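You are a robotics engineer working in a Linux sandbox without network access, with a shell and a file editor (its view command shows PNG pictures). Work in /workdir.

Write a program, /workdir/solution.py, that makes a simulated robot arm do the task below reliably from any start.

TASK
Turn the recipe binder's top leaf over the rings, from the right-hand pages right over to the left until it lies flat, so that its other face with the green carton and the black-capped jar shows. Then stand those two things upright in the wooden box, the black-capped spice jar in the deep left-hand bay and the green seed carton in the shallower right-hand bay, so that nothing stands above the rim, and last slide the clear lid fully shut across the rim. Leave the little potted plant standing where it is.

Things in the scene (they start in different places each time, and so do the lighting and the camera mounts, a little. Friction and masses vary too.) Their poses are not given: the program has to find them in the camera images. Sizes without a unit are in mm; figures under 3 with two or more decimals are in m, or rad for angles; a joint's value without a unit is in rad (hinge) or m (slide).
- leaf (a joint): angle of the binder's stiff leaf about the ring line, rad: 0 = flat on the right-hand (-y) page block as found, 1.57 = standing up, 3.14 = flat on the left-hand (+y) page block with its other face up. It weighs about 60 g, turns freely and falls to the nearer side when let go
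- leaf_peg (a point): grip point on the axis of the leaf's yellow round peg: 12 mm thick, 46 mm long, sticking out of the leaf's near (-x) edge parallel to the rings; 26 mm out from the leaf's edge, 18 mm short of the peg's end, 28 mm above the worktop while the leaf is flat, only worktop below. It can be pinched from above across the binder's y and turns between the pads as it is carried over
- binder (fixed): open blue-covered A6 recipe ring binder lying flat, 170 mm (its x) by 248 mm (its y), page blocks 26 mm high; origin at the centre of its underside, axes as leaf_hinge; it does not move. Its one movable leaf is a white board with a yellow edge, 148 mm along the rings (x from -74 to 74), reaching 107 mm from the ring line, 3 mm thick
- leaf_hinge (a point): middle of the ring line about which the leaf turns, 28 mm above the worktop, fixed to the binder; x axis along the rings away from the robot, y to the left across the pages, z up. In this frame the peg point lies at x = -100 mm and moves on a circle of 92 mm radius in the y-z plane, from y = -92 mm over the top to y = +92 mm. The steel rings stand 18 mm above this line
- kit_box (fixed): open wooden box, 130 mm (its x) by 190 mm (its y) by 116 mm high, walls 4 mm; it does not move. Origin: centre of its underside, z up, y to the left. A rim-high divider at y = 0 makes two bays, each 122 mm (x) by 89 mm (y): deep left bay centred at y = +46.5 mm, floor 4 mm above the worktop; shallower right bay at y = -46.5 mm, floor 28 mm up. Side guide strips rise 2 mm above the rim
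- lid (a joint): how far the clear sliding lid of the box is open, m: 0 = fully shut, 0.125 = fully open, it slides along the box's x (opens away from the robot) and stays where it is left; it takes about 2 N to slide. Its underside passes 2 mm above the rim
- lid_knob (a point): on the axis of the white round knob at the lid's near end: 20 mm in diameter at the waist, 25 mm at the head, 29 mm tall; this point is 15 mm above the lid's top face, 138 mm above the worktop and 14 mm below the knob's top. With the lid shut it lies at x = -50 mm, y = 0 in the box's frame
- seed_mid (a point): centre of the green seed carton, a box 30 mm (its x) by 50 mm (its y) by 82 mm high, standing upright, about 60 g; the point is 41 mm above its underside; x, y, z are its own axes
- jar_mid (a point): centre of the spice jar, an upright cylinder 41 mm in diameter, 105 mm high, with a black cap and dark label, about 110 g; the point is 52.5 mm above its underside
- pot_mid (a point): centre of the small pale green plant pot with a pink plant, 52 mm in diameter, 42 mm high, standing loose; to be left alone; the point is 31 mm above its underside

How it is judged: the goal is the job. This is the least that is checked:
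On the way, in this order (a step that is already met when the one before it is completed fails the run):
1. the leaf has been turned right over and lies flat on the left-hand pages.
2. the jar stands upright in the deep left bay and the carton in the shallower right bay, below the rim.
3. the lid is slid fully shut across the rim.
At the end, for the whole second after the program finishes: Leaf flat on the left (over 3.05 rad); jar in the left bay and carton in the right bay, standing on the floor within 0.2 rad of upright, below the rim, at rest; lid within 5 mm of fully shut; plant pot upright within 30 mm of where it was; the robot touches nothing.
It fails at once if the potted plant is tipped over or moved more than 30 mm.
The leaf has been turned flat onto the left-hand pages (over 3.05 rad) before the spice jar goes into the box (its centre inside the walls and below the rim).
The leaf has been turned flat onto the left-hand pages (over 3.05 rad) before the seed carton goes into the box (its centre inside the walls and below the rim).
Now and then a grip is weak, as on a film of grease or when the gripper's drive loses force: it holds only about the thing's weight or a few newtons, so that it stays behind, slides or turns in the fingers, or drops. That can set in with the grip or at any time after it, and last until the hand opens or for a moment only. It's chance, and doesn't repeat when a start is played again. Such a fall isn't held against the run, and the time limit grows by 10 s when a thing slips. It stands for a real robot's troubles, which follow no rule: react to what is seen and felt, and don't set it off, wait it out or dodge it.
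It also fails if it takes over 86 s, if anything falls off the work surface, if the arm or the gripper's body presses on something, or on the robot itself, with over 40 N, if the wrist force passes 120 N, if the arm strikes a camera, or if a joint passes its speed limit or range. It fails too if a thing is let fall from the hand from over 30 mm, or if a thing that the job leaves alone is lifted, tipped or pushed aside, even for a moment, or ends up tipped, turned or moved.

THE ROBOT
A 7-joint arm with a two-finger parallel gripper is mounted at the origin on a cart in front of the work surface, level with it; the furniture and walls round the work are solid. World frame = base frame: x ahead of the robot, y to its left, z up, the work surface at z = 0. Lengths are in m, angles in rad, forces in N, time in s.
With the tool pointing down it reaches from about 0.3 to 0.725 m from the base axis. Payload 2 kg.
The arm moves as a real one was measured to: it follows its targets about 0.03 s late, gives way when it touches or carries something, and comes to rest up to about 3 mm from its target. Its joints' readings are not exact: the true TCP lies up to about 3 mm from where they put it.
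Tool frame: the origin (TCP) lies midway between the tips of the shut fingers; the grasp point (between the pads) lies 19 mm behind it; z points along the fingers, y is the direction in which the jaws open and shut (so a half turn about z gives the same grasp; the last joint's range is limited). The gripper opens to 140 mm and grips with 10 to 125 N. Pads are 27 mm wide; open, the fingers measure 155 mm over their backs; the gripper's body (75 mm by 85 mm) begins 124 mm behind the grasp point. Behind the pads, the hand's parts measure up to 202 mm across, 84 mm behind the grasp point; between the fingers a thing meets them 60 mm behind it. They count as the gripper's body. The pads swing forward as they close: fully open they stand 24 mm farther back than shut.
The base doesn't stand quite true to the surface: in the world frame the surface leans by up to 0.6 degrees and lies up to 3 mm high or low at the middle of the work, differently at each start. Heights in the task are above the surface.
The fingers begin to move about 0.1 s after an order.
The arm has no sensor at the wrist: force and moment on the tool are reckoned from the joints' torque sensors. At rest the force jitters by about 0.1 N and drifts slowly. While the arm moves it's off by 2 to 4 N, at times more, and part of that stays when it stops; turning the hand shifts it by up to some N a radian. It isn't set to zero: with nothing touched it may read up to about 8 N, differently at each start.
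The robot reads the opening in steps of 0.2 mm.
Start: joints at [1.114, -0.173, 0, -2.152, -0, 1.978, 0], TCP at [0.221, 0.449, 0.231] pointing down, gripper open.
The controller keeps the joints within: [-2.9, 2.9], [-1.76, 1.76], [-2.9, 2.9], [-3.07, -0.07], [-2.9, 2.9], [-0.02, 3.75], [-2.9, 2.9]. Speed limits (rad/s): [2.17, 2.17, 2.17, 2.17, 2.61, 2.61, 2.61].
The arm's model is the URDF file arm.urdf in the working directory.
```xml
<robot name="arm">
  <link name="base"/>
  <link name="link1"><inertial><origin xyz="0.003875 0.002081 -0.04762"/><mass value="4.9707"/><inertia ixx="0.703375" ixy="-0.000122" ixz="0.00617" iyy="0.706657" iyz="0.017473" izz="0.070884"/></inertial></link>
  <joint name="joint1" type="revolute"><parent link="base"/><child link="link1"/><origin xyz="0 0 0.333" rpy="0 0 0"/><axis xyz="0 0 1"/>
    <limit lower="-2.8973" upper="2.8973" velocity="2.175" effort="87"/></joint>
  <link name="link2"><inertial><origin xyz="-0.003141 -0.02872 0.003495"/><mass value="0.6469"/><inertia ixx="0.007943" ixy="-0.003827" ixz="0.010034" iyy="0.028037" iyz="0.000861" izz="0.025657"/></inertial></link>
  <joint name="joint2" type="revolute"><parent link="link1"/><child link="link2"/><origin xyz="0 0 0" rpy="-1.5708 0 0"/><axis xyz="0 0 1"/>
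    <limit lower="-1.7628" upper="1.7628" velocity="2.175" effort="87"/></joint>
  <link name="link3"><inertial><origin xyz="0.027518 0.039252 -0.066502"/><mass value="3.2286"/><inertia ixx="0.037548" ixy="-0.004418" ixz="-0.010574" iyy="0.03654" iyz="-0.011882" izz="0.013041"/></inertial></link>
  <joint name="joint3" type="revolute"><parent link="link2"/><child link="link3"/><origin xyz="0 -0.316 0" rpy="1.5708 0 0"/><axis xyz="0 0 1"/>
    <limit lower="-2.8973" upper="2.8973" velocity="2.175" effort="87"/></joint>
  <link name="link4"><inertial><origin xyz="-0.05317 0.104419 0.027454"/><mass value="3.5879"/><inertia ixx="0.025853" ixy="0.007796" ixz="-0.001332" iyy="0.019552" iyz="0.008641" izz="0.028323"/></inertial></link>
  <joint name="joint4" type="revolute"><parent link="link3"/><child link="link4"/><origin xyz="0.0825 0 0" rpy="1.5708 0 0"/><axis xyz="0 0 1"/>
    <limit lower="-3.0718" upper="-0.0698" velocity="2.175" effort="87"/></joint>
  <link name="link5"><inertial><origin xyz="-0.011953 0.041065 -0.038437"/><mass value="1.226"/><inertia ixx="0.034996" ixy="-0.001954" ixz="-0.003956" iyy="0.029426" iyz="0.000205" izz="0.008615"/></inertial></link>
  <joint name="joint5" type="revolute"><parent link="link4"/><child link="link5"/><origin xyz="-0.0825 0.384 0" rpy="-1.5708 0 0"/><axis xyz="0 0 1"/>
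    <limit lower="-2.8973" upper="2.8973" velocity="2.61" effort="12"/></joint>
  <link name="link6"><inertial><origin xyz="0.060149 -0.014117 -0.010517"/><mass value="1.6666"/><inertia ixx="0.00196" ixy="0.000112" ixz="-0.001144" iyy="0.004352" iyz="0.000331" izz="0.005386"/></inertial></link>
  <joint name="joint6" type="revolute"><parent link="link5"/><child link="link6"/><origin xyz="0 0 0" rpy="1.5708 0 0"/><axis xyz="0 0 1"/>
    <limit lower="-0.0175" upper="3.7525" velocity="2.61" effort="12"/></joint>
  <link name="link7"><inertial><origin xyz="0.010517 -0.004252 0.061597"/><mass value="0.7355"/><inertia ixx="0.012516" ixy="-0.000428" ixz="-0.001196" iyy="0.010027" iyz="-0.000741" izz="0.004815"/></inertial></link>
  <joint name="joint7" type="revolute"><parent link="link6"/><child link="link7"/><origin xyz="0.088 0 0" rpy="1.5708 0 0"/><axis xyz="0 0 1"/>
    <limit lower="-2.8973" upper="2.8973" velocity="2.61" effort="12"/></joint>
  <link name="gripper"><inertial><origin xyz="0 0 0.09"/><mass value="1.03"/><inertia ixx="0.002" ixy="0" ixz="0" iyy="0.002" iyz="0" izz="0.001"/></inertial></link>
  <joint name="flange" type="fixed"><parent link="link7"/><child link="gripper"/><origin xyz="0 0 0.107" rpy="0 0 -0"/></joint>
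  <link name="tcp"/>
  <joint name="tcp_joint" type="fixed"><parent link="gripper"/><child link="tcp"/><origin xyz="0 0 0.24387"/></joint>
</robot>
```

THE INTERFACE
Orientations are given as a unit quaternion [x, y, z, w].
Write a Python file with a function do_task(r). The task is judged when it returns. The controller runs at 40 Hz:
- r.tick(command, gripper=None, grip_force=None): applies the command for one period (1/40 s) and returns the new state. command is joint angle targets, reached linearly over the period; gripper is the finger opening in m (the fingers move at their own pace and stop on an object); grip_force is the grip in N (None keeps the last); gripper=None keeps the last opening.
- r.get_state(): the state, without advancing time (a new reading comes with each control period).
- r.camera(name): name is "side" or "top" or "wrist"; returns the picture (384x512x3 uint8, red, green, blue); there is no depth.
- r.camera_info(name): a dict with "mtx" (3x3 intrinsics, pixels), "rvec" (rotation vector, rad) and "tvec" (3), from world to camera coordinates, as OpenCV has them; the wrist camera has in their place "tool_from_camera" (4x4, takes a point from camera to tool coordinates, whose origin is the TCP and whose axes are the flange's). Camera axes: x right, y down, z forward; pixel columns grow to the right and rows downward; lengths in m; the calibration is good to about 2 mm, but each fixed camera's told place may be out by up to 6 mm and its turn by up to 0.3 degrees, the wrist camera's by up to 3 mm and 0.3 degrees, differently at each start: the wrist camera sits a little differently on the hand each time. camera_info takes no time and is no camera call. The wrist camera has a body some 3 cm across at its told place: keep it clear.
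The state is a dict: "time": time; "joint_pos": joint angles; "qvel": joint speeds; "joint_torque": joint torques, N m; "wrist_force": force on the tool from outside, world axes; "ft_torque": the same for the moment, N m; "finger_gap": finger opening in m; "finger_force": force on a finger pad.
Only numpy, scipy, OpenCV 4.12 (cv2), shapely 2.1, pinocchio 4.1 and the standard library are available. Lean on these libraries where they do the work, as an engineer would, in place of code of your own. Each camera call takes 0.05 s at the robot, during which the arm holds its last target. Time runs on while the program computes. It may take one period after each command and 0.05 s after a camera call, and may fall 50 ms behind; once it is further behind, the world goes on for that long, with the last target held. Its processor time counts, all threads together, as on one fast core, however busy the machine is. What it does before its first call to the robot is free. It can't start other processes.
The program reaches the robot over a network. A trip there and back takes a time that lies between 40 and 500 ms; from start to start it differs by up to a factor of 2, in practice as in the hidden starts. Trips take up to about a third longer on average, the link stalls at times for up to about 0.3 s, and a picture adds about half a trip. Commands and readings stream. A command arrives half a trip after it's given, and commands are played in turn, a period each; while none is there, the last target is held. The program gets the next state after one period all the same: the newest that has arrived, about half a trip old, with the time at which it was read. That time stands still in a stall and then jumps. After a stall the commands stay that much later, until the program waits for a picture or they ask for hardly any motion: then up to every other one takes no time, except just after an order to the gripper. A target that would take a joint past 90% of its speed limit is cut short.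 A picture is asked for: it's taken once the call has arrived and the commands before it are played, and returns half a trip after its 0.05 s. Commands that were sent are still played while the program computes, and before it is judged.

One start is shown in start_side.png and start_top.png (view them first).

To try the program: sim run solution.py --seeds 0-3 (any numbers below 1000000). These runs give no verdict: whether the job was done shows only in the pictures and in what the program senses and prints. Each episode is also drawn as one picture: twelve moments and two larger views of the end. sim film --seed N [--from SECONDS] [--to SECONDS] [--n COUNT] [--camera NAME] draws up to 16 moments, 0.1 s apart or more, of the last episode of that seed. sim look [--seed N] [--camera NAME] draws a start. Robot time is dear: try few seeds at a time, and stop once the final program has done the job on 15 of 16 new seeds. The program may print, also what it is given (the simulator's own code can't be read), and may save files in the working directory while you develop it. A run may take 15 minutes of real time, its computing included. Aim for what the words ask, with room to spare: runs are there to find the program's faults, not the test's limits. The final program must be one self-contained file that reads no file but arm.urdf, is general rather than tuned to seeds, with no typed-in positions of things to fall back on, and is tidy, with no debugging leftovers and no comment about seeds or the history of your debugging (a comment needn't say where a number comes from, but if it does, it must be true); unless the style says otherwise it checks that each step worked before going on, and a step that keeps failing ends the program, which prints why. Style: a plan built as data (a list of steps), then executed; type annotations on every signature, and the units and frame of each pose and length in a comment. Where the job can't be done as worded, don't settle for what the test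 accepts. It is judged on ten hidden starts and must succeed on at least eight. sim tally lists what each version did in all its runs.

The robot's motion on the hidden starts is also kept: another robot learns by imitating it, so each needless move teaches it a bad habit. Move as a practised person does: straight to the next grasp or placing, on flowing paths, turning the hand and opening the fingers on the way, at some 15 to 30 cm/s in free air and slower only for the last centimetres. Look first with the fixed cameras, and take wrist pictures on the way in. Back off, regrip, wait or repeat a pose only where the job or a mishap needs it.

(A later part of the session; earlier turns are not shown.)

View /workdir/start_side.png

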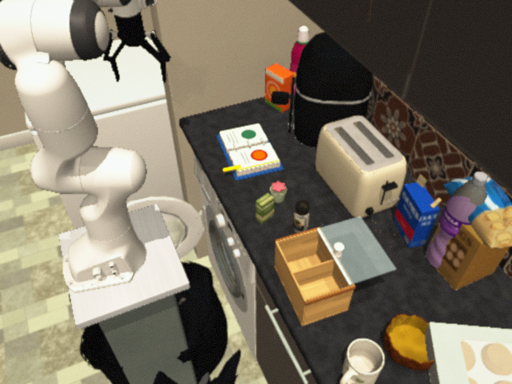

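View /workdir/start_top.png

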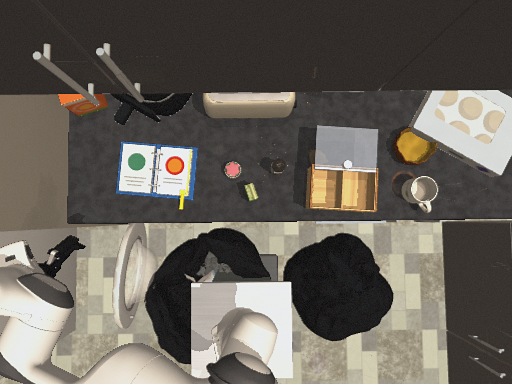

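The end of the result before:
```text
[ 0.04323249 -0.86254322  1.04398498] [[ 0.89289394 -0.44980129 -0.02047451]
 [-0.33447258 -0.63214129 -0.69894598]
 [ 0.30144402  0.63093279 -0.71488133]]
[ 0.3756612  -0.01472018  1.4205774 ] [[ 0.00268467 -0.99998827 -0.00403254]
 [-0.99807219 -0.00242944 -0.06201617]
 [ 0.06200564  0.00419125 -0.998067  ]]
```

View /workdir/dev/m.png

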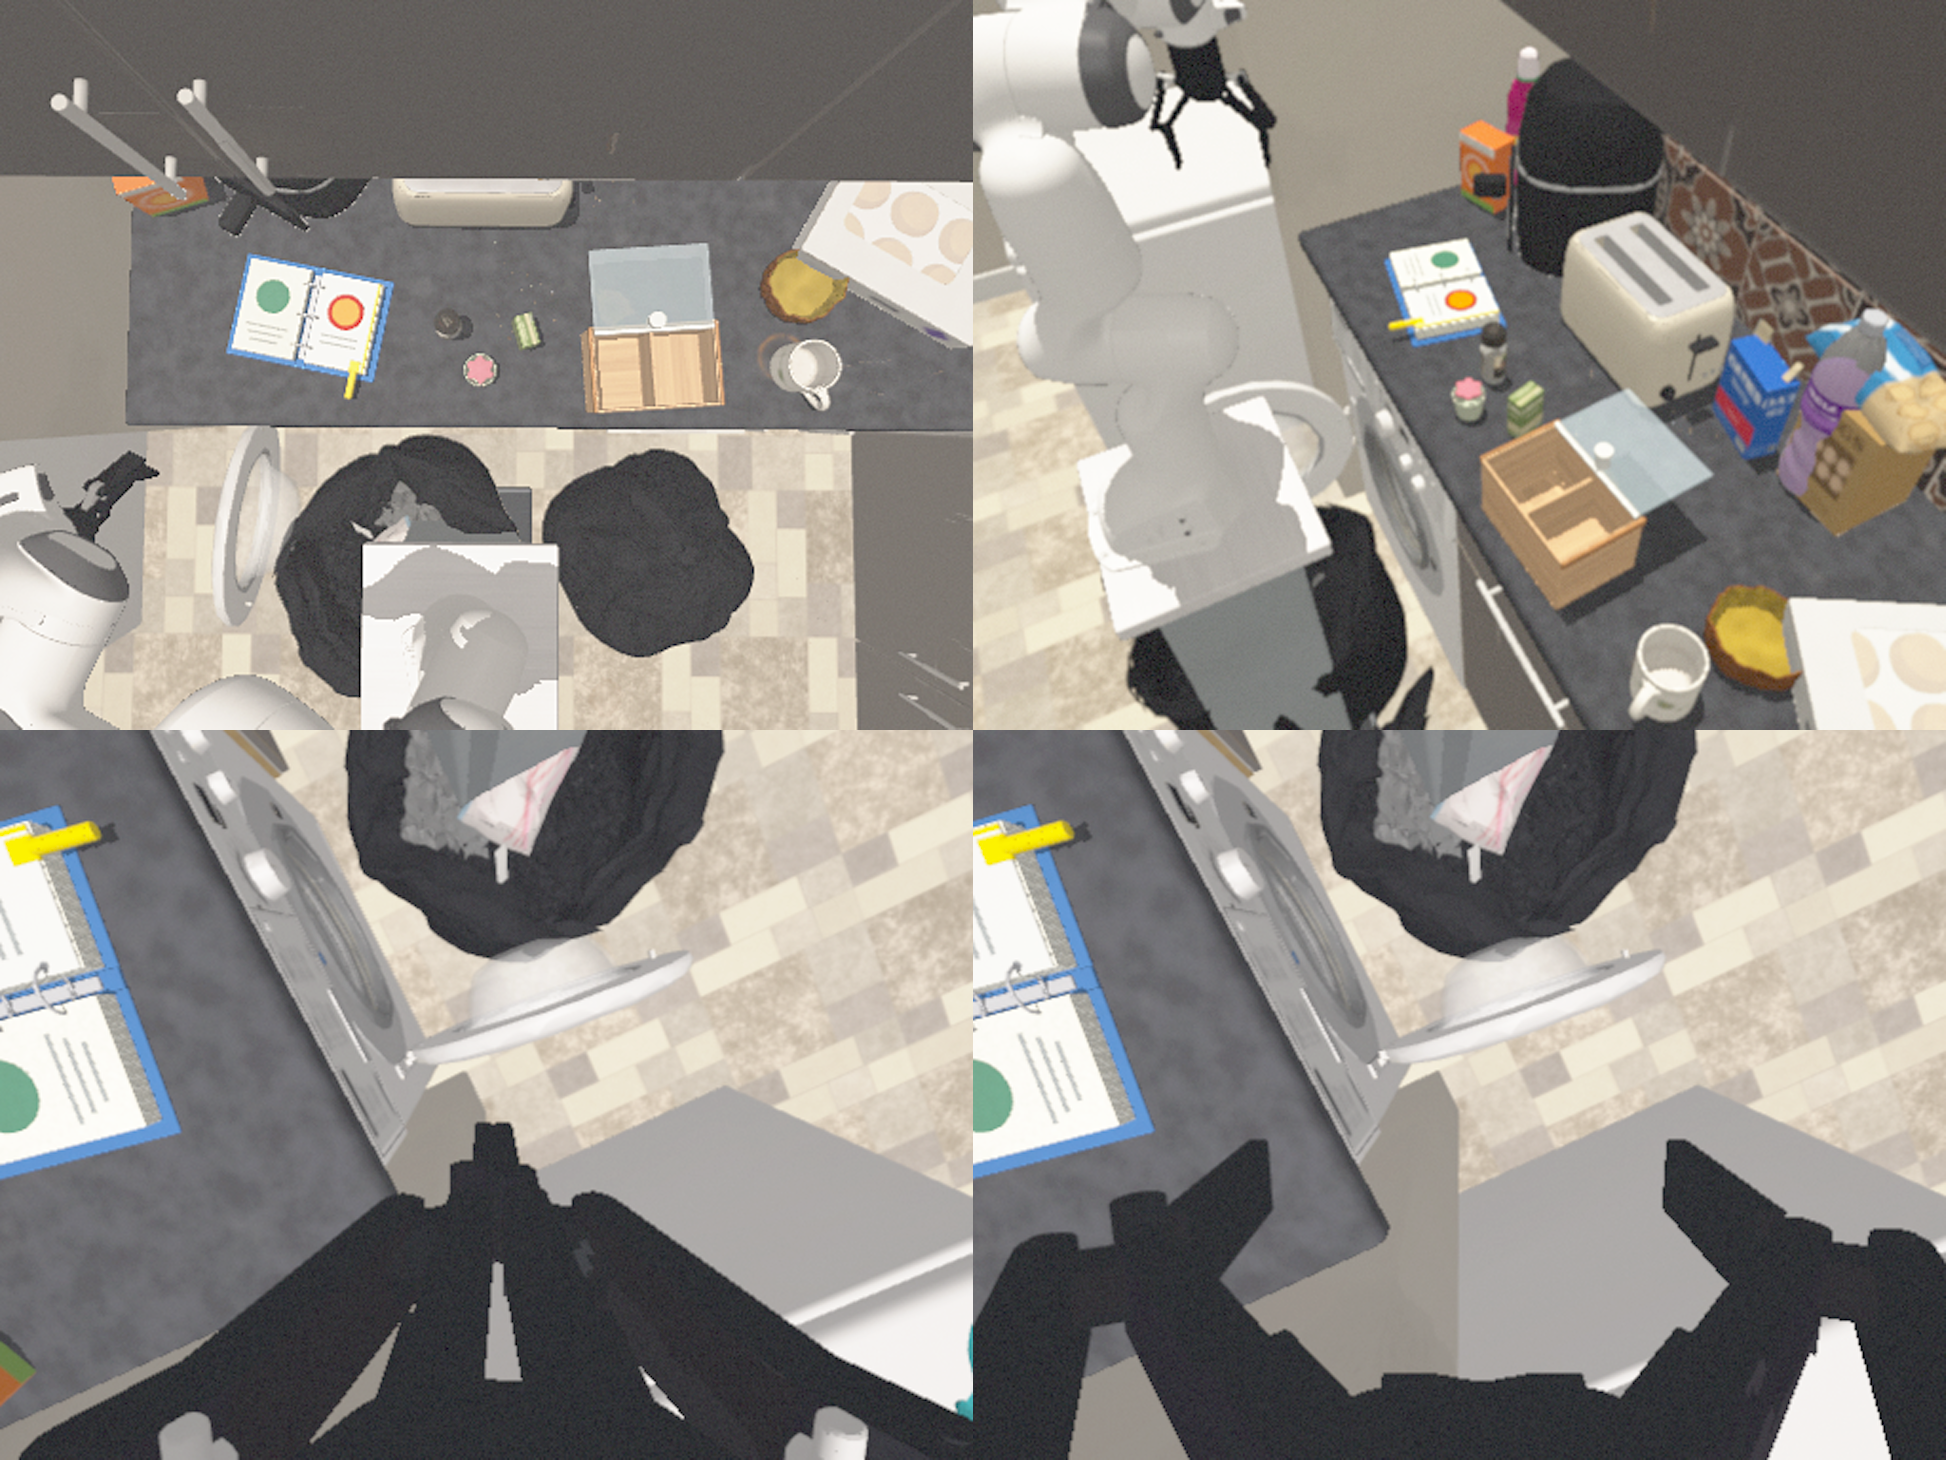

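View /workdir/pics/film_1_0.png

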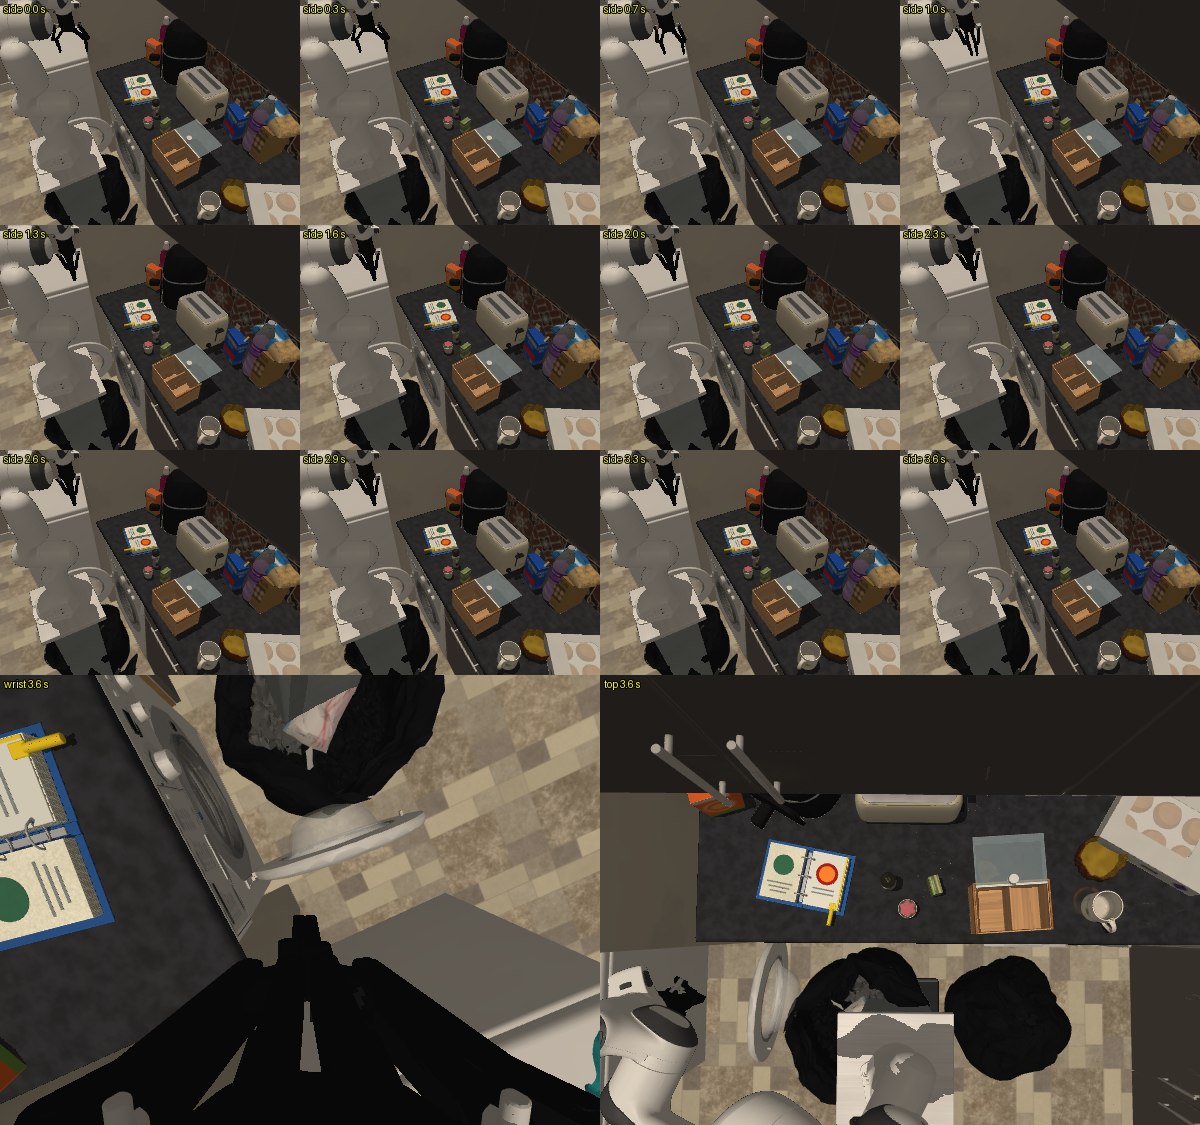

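```bash
cd /workdir; cat > dev/g.py <<'E'
import cv2,numpy as np
np.set_printoptions(precision=3,suppress=True)
def cam(f,c,r,t):
    R=cv2.Rodrigues(np.array(r))[0]; o=-R.T@t
    def at(u,v,z):
        d=R.T@np.array([(u-c[0])/f,(v-c[1])/f,1]); return o+d*(z-o[2])/d[2]
    return at
S=cam(454.8,(263.6,192.7),[ 2.3097, -0.5591,  0.2003],[-0.4052,  0.1989,  1.2775])
T=cam(451,(245.6,186.6),[ 2.1907, -2.1851,  0.0634],[-0.01  ,  0.463 ,  1.3946])
for z in (.3,.35,.4,.45,.5,.55): print(z,T(250,93.7,z),S(277,0,z),S(364,71,z),T(143,101,z),T(95,101,z))
for n,u,v,z in [('edge',450,427,0),('peg',352,385,.028),('binder',310,317,.028),('jar',447,322,.1),('pot',480,370,.06),('carton',527,330,.08),('knob',657,320,.15),('box',657,368,.116),('toaster',480,226,0),('toaster',480,195,.18),('mug',810,365,.1)]: print(n,T(u/1.9,v/1.9,z))
E
python3 dev/g.py
```

```text
0.3 [ 0.68 -0.02  0.3 ] [0.876 0.709 0.3  ] [0.865 0.117 0.3  ] [0.661 0.249 0.3  ] [0.661 0.37  0.3  ]
0.35 [ 0.666 -0.02   0.35 ] [0.82  0.603 0.35 ] [0.81  0.051 0.35 ] [0.648 0.237 0.35 ] [0.648 0.353 0.35 ]
0.4 [ 0.653 -0.02   0.4  ] [0.764 0.497 0.4  ] [ 0.755 -0.015  0.4  ] [0.635 0.226 0.4  ] [0.635 0.336 0.4  ]
0.45 [ 0.639 -0.02   0.45 ] [0.708 0.392 0.45 ] [ 0.699 -0.081  0.45 ] [0.623 0.214 0.45 ] [0.623 0.319 0.45 ]
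0.5 [ 0.626 -0.019  0.5  ] [0.652 0.286 0.5  ] [ 0.644 -0.146  0.5  ] [0.61  0.202 0.5  ] [0.61  0.302 0.5  ]
0.55 [ 0.612 -0.019  0.55 ] [0.596 0.181 0.55 ] [ 0.589 -0.212  0.55 ] [0.597 0.19  0.55 ] [0.597 0.285 0.55 ]
edge [0.344 0.018 0.   ]
peg [0.412 0.177 0.028]
binder [0.523 0.247 0.028]
jar [0.508 0.021 0.1  ]
pot [ 0.436 -0.03   0.06 ]
carton [ 0.498 -0.104  0.08 ]
knob [ 0.507 -0.293  0.15 ]
box [ 0.437 -0.299  0.116]
toaster [ 0.68  -0.031  0.   ]
toaster [ 0.687 -0.028  0.18 ]
mug [ 0.443 -0.538  0.1  ]
```

```bash
cd /workdir; cat > dev/survey.py <<'E'
import numpy as np, cv2, pickle, pinocchio as pin
m=pin.buildModelFromUrdf('arm.urdf'); d=m.createData(); F=m.getFrameId('tcp')
def fk(q):
    pin.framesForwardKinematics(m,d,q); return d.oMf[F].homogeneous.copy()
def down(y): 
    c,s=np.cos(y),np.sin(y); return np.array([[c,s,0],[s,-c,0],[0,0,-1.]])
def ik(p,R,q):
    q=q.copy()
    for i in range(6):
        T=fk(q); e=np.r_[p-T[:3,3],pin.log3(R@T[:3,:3].T)]
        J=pin.computeFrameJacobian(m,d,q,F,pin.LOCAL_WORLD_ALIGNED)
        J[:,2]=0
        q+=J.T@np.linalg.solve(J@J.T+1e-6*np.eye(6),e)
    return q
def do_task(r):
    np.set_printoptions(precision=4,suppress=True)
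    info={c:r.camera_info(c) for c in ('side','top','wrist')}
    out=[(c,r.camera(c),None) for c in ('side','top')]
    q=np.array(r.get_state()['joint_pos']); p0=fk(q)[:3,3]; y0=1.114
    out.append(('wrist',r.camera('wrist'),fk(q)))
    for p,g in [((.42,.19,.14),.05),((.5,.02,.17),.08),((.5,-.1,.16),.07),((.44,-.25,.2),.041),((.5,-.3,.2),.06)]:
        p=np.array(p); n=int(20+np.linalg.norm(p-p0)*130)
        for i in range(1,n+1):
            t=i/n; s=t**3*(10-15*t+6*t*t)
            q=ik(p0+(p-p0)*s,down(y0*(1-s)),q); st=r.tick(q,g)
        a=fk(st['joint_pos'])[:3,3]-p
        im=r.camera('wrist'); s2=r.get_state(); T=fk(s2['joint_pos']); out.append(('wrist',im,T))
        for i in range(6): s3=r.tick(q)
        print(st['time'],a,s2['time'],T[:3,3]-p,s3['time'],fk(s3['joint_pos'])[:3,3]-p,s3['wrist_force'])
        p0=p;y0=0
    out+=[(c,r.camera(c),None) for c in ('side','top')]
    tag=int(abs(info['top']['tvec'][2])*1e6)%100000; print(tag)
    pickle.dump((info,out),open(f'dev/data/survey_{tag}.pk','wb'))
E
sim run dev/survey.py --seeds 0,5; python3 -c "
import cv2,numpy as np,pickle,glob
rows=[]
for f in sorted(glob.glob('dev/data/survey*')):
  i,o=pickle.load(open(f,'rb')); a=[cv2.resize(x[1][:,:,::-1],None,fx=1.3,fy=1.3,interpolation=cv2.INTER_CUBIC) for x in o[3:9]]
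  rows+=[np.hstack(a[:3]),np.hstack(a[3:])]
cv2.imwrite('dev/m.png',np.vstack(rows))"
```

View /workdir/dev/m.png

```text
seed 0: ran (8.74 s)
  peaks (forces smoothed over 0.04 s; joint_speed as a share of its limit): {'wrist_N': 2.29, 'joint_speed': 0.39}
  printed:
    1.975 [-0.001  -0.0013 -0.0004] 2.1167 [-0.0013 -0.0005 -0.0005] 2.2667 [-0.0013 -0.0004 -0.0004] [ 6.2579 -0.3779 -6.6396]
    3.3667 [-0.0002 -0.0012 -0.0007] 3.5 [-0.0002  0.0001 -0.0006] 3.65 [-0.0002  0.0003 -0.0006] [ 5.7308 -0.9946 -5.861 ]
    4.525 [-0.0017 -0.0013 -0.0007] 4.6583 [-0.0013  0.     -0.0007] 4.8083 [-0.0012  0.0005 -0.0007] [ 6.338  -1.7856 -4.8573]
    5.8333 [-0.0013 -0.0008 -0.0003] 5.9667 [-0.0006  0.0005 -0.0008] 6.1167 [-0.0005  0.0006 -0.0009] [ 7.0617 -0.6547 -6.12  ]
    6.8667 [ 0.0004 -0.0002 -0.0022] 7.0 [ 0.0005 -0.0003 -0.001 ] 7.15 [ 0.0004 -0.0002 -0.0008] [ 5.6164 -1.1007 -5.6297]
    94576
seed 5: ran (9.41 s)
  peaks (forces smoothed over 0.04 s; joint_speed as a share of its limit): {'wrist_N': 2.29, 'joint_speed': 0.39}
  printed:
    2.15 [-0.0014 -0.0009 -0.0003] 2.35 [-0.0013 -0.0004 -0.0004] 2.5 [-0.0013 -0.0004 -0.0004] [ 3.0843 -3.7346  0.4029]
    3.6 [-0.0008 -0.0002 -0.001 ] 3.8 [-0.0002  0.0004 -0.0006] 3.95 [-0.0002  0.0002 -0.0006] [ 1.9887 -5.6109 -0.7786]
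    4.825 [-0.0018  0.0004 -0.0006] 5.0333 [-0.0012  0.0005 -0.0007] 5.1833 [-0.0012  0.0005 -0.0007] [ 3.8574 -2.9285  0.3055]
    6.2083 [-0.0008  0.0003 -0.0007] 6.4083 [-0.0004  0.0008 -0.0009] 6.5583 [-0.0005  0.0006 -0.0009] [ 3.6814 -3.0012 -0.3243]
    7.3083 [-0.0012  0.001  -0.0025] 7.5083 [ 0.0005 -0.0002 -0.0009] 7.6583 [ 0.0004 -0.0002 -0.0008] [ 3.0548 -3.3576 -1.8477]
    10926
seed 0 drawn, picture: /workdir/pics/film_3_0.png
seed 5 drawn, picture: /workdir/pics/film_3_5.png
2 run
```

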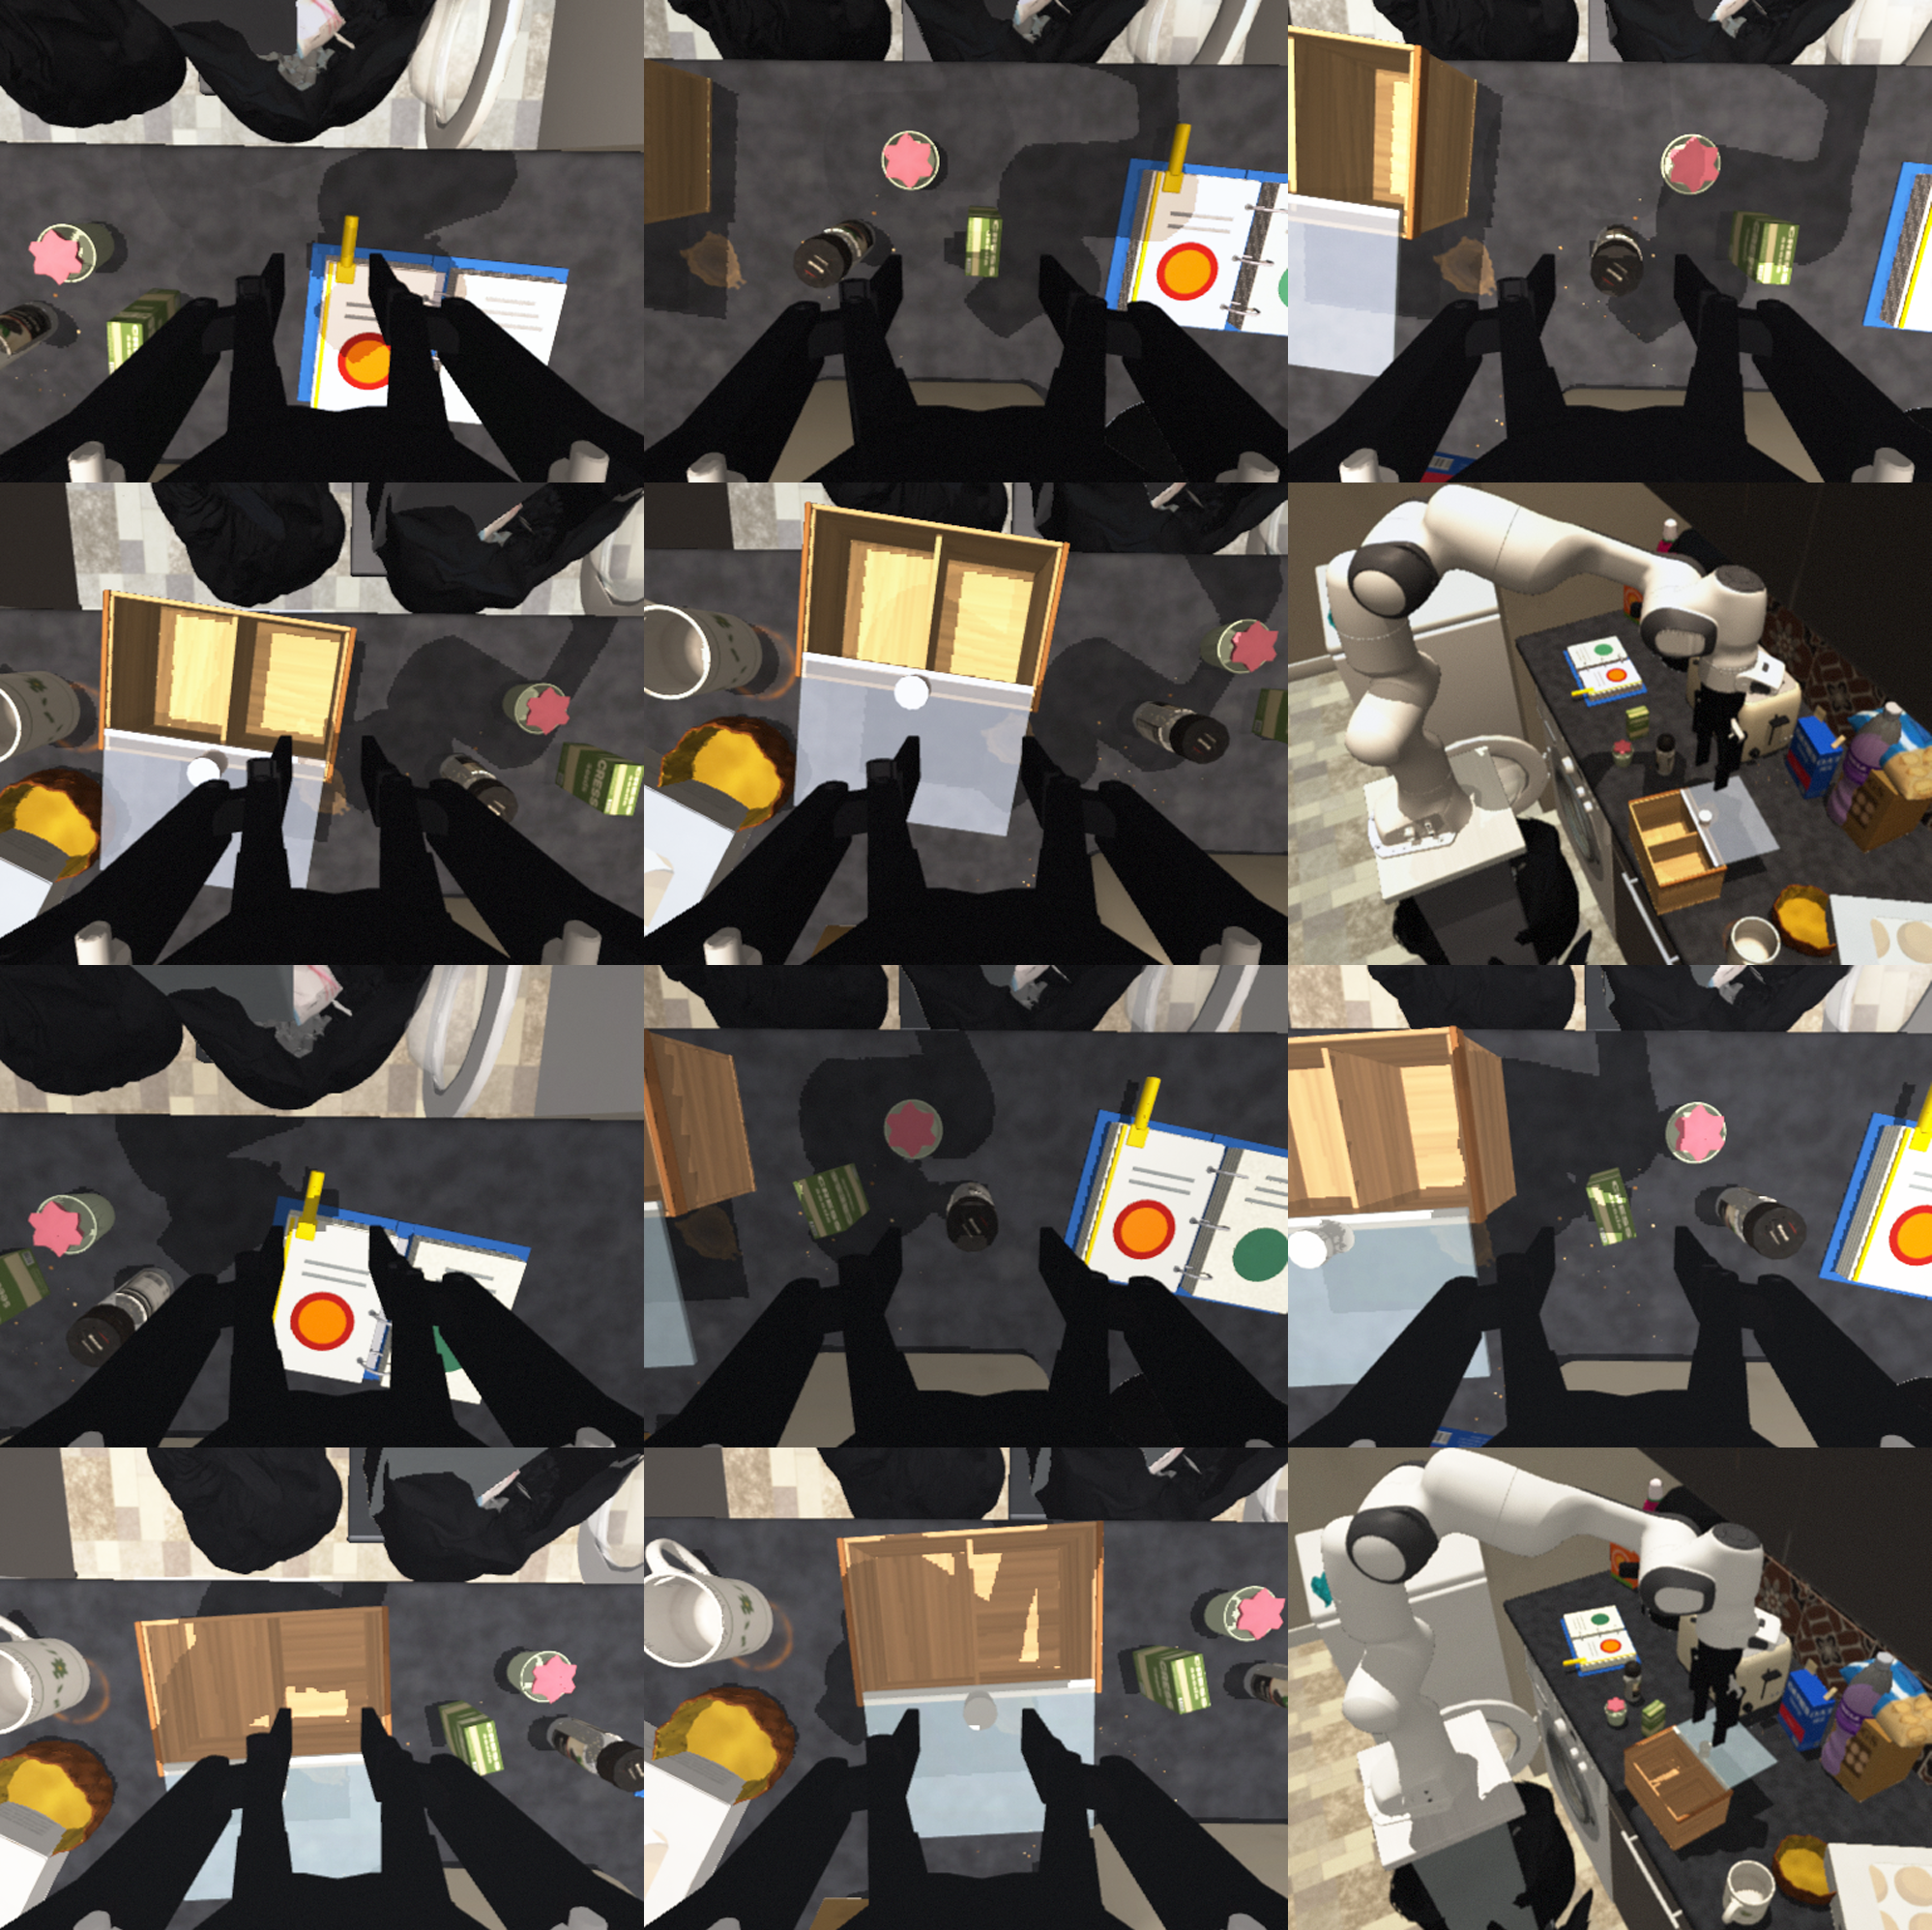

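```bash
cd /workdir; cat > dev/snap.py <<'E'
import pickle
def do_task(r):
    info={c:r.camera_info(c) for c in ('side','top','wrist')}
    out=[(c,r.camera(c),None) for c in ('side','top')]
    tag=int(abs(info['top']['tvec'][2])*1e6)%100000; print(tag)
    pickle.dump((info,out),open(f'dev/data/snap_{tag}.pk','wb'))
E
sim run dev/snap.py --seeds 1,2,7,8,9,10,11 | grep -v -e drawn -e peaks -e printed
python3 -c "
import cv2,numpy as np,pickle,glob
A=pickle.load(open('dev/data/survey_10926.pk','rb'))[1];B=pickle.load(open('dev/data/survey_94576.pk','rb'))[1]
def c(im,u,v,h): return cv2.resize(im[v-h:v+h,u-h:u+h],(320,320),interpolation=cv2.INTER_CUBIC)
L=[c(A[5][1],262,205,45),c(B[4][1],262,200,45),c(B[5][1],370,205,55),c(A[4][1],272,195,45),c(B[5][1],258,192,45),c(A[6][1],465,235,45),
c(A[1][1],270,165,18),c(B[1][1],235,170,18),c(A[0][1],300,215,25),c(B[0][1],274,185,25),c(A[3][1],277,200,45),c(A[6][1],265,135,45)]
rows=[]
for G in (L[:6],L[6:]):
  im=np.hstack(G).astype(np.float32); rows.append(255*(im[:,:,::-1]/255)**.55)
  l=np.log(cv2.GaussianBlur(im,(0,0),3)+4)
  rows.append(np.dstack([128+400*(l[...,0]-l[...,2])]*3))
cv2.imwrite('dev/m.png',np.vstack(rows).clip(0,255).astype('uint8'))
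print(A[5][1][215,232:292:3].T); print(B[4][1][205,232:292:3].T);print(B[1][1][170,222:250].T)
"
```

View /workdir/dev/m.png

```text
seed 1: ran (1.69 s)
    1604
seed 2: ran (1.59 s)
    16866
seed 7: ran (1.59 s)
    90912
seed 8: ran (1.59 s)
    2717
seed 9: ran (1.57 s)
    9876
seed 10: ran (1.6 s)
    25379
seed 11: ran (1.67 s)
    73862
7 run
[[ 84  83  88  41  38  36  35  69 154  44  38  54  96  32  35  36  36  52
   50  52]
 [ 82  83  85  37  32  32  31  61 136  41  30  47  86  30  32  30  33  49
   49  51]
 [ 80  79  83  34  32  28  28  51 113  35  31  41  71  25  28  30  30  50
   48  51]]
[[51 53 51 20 22 20 19 22 27 26 70 24 20 41 22 23 23 53 48 52]
 [53 52 50 17 21 18 17 21 25 26 64 22 17 17 22 20 20 52 47 49]
 [56 55 55 17 20 21 17 22 26 26 58 21 19 16 21 21 19 55 51 54]]
[[ 73  72  67  70  69  68  64  57  57  69  67  58  90 111  76  70  50  53
   50  54  68  49  44  48  45  44  46  69]
 [ 71  70  66  69  64  68  60  54  52  55  54  52  81 102  72  63  47  50
   47  50  64  51  43  48  45  41  43  66]
 [ 71  71  68  70  67  69  57  49  51  52  48  47  72  89  64  58  43  46
   41  48  60  49  43  45  46  42  43  64]]
```

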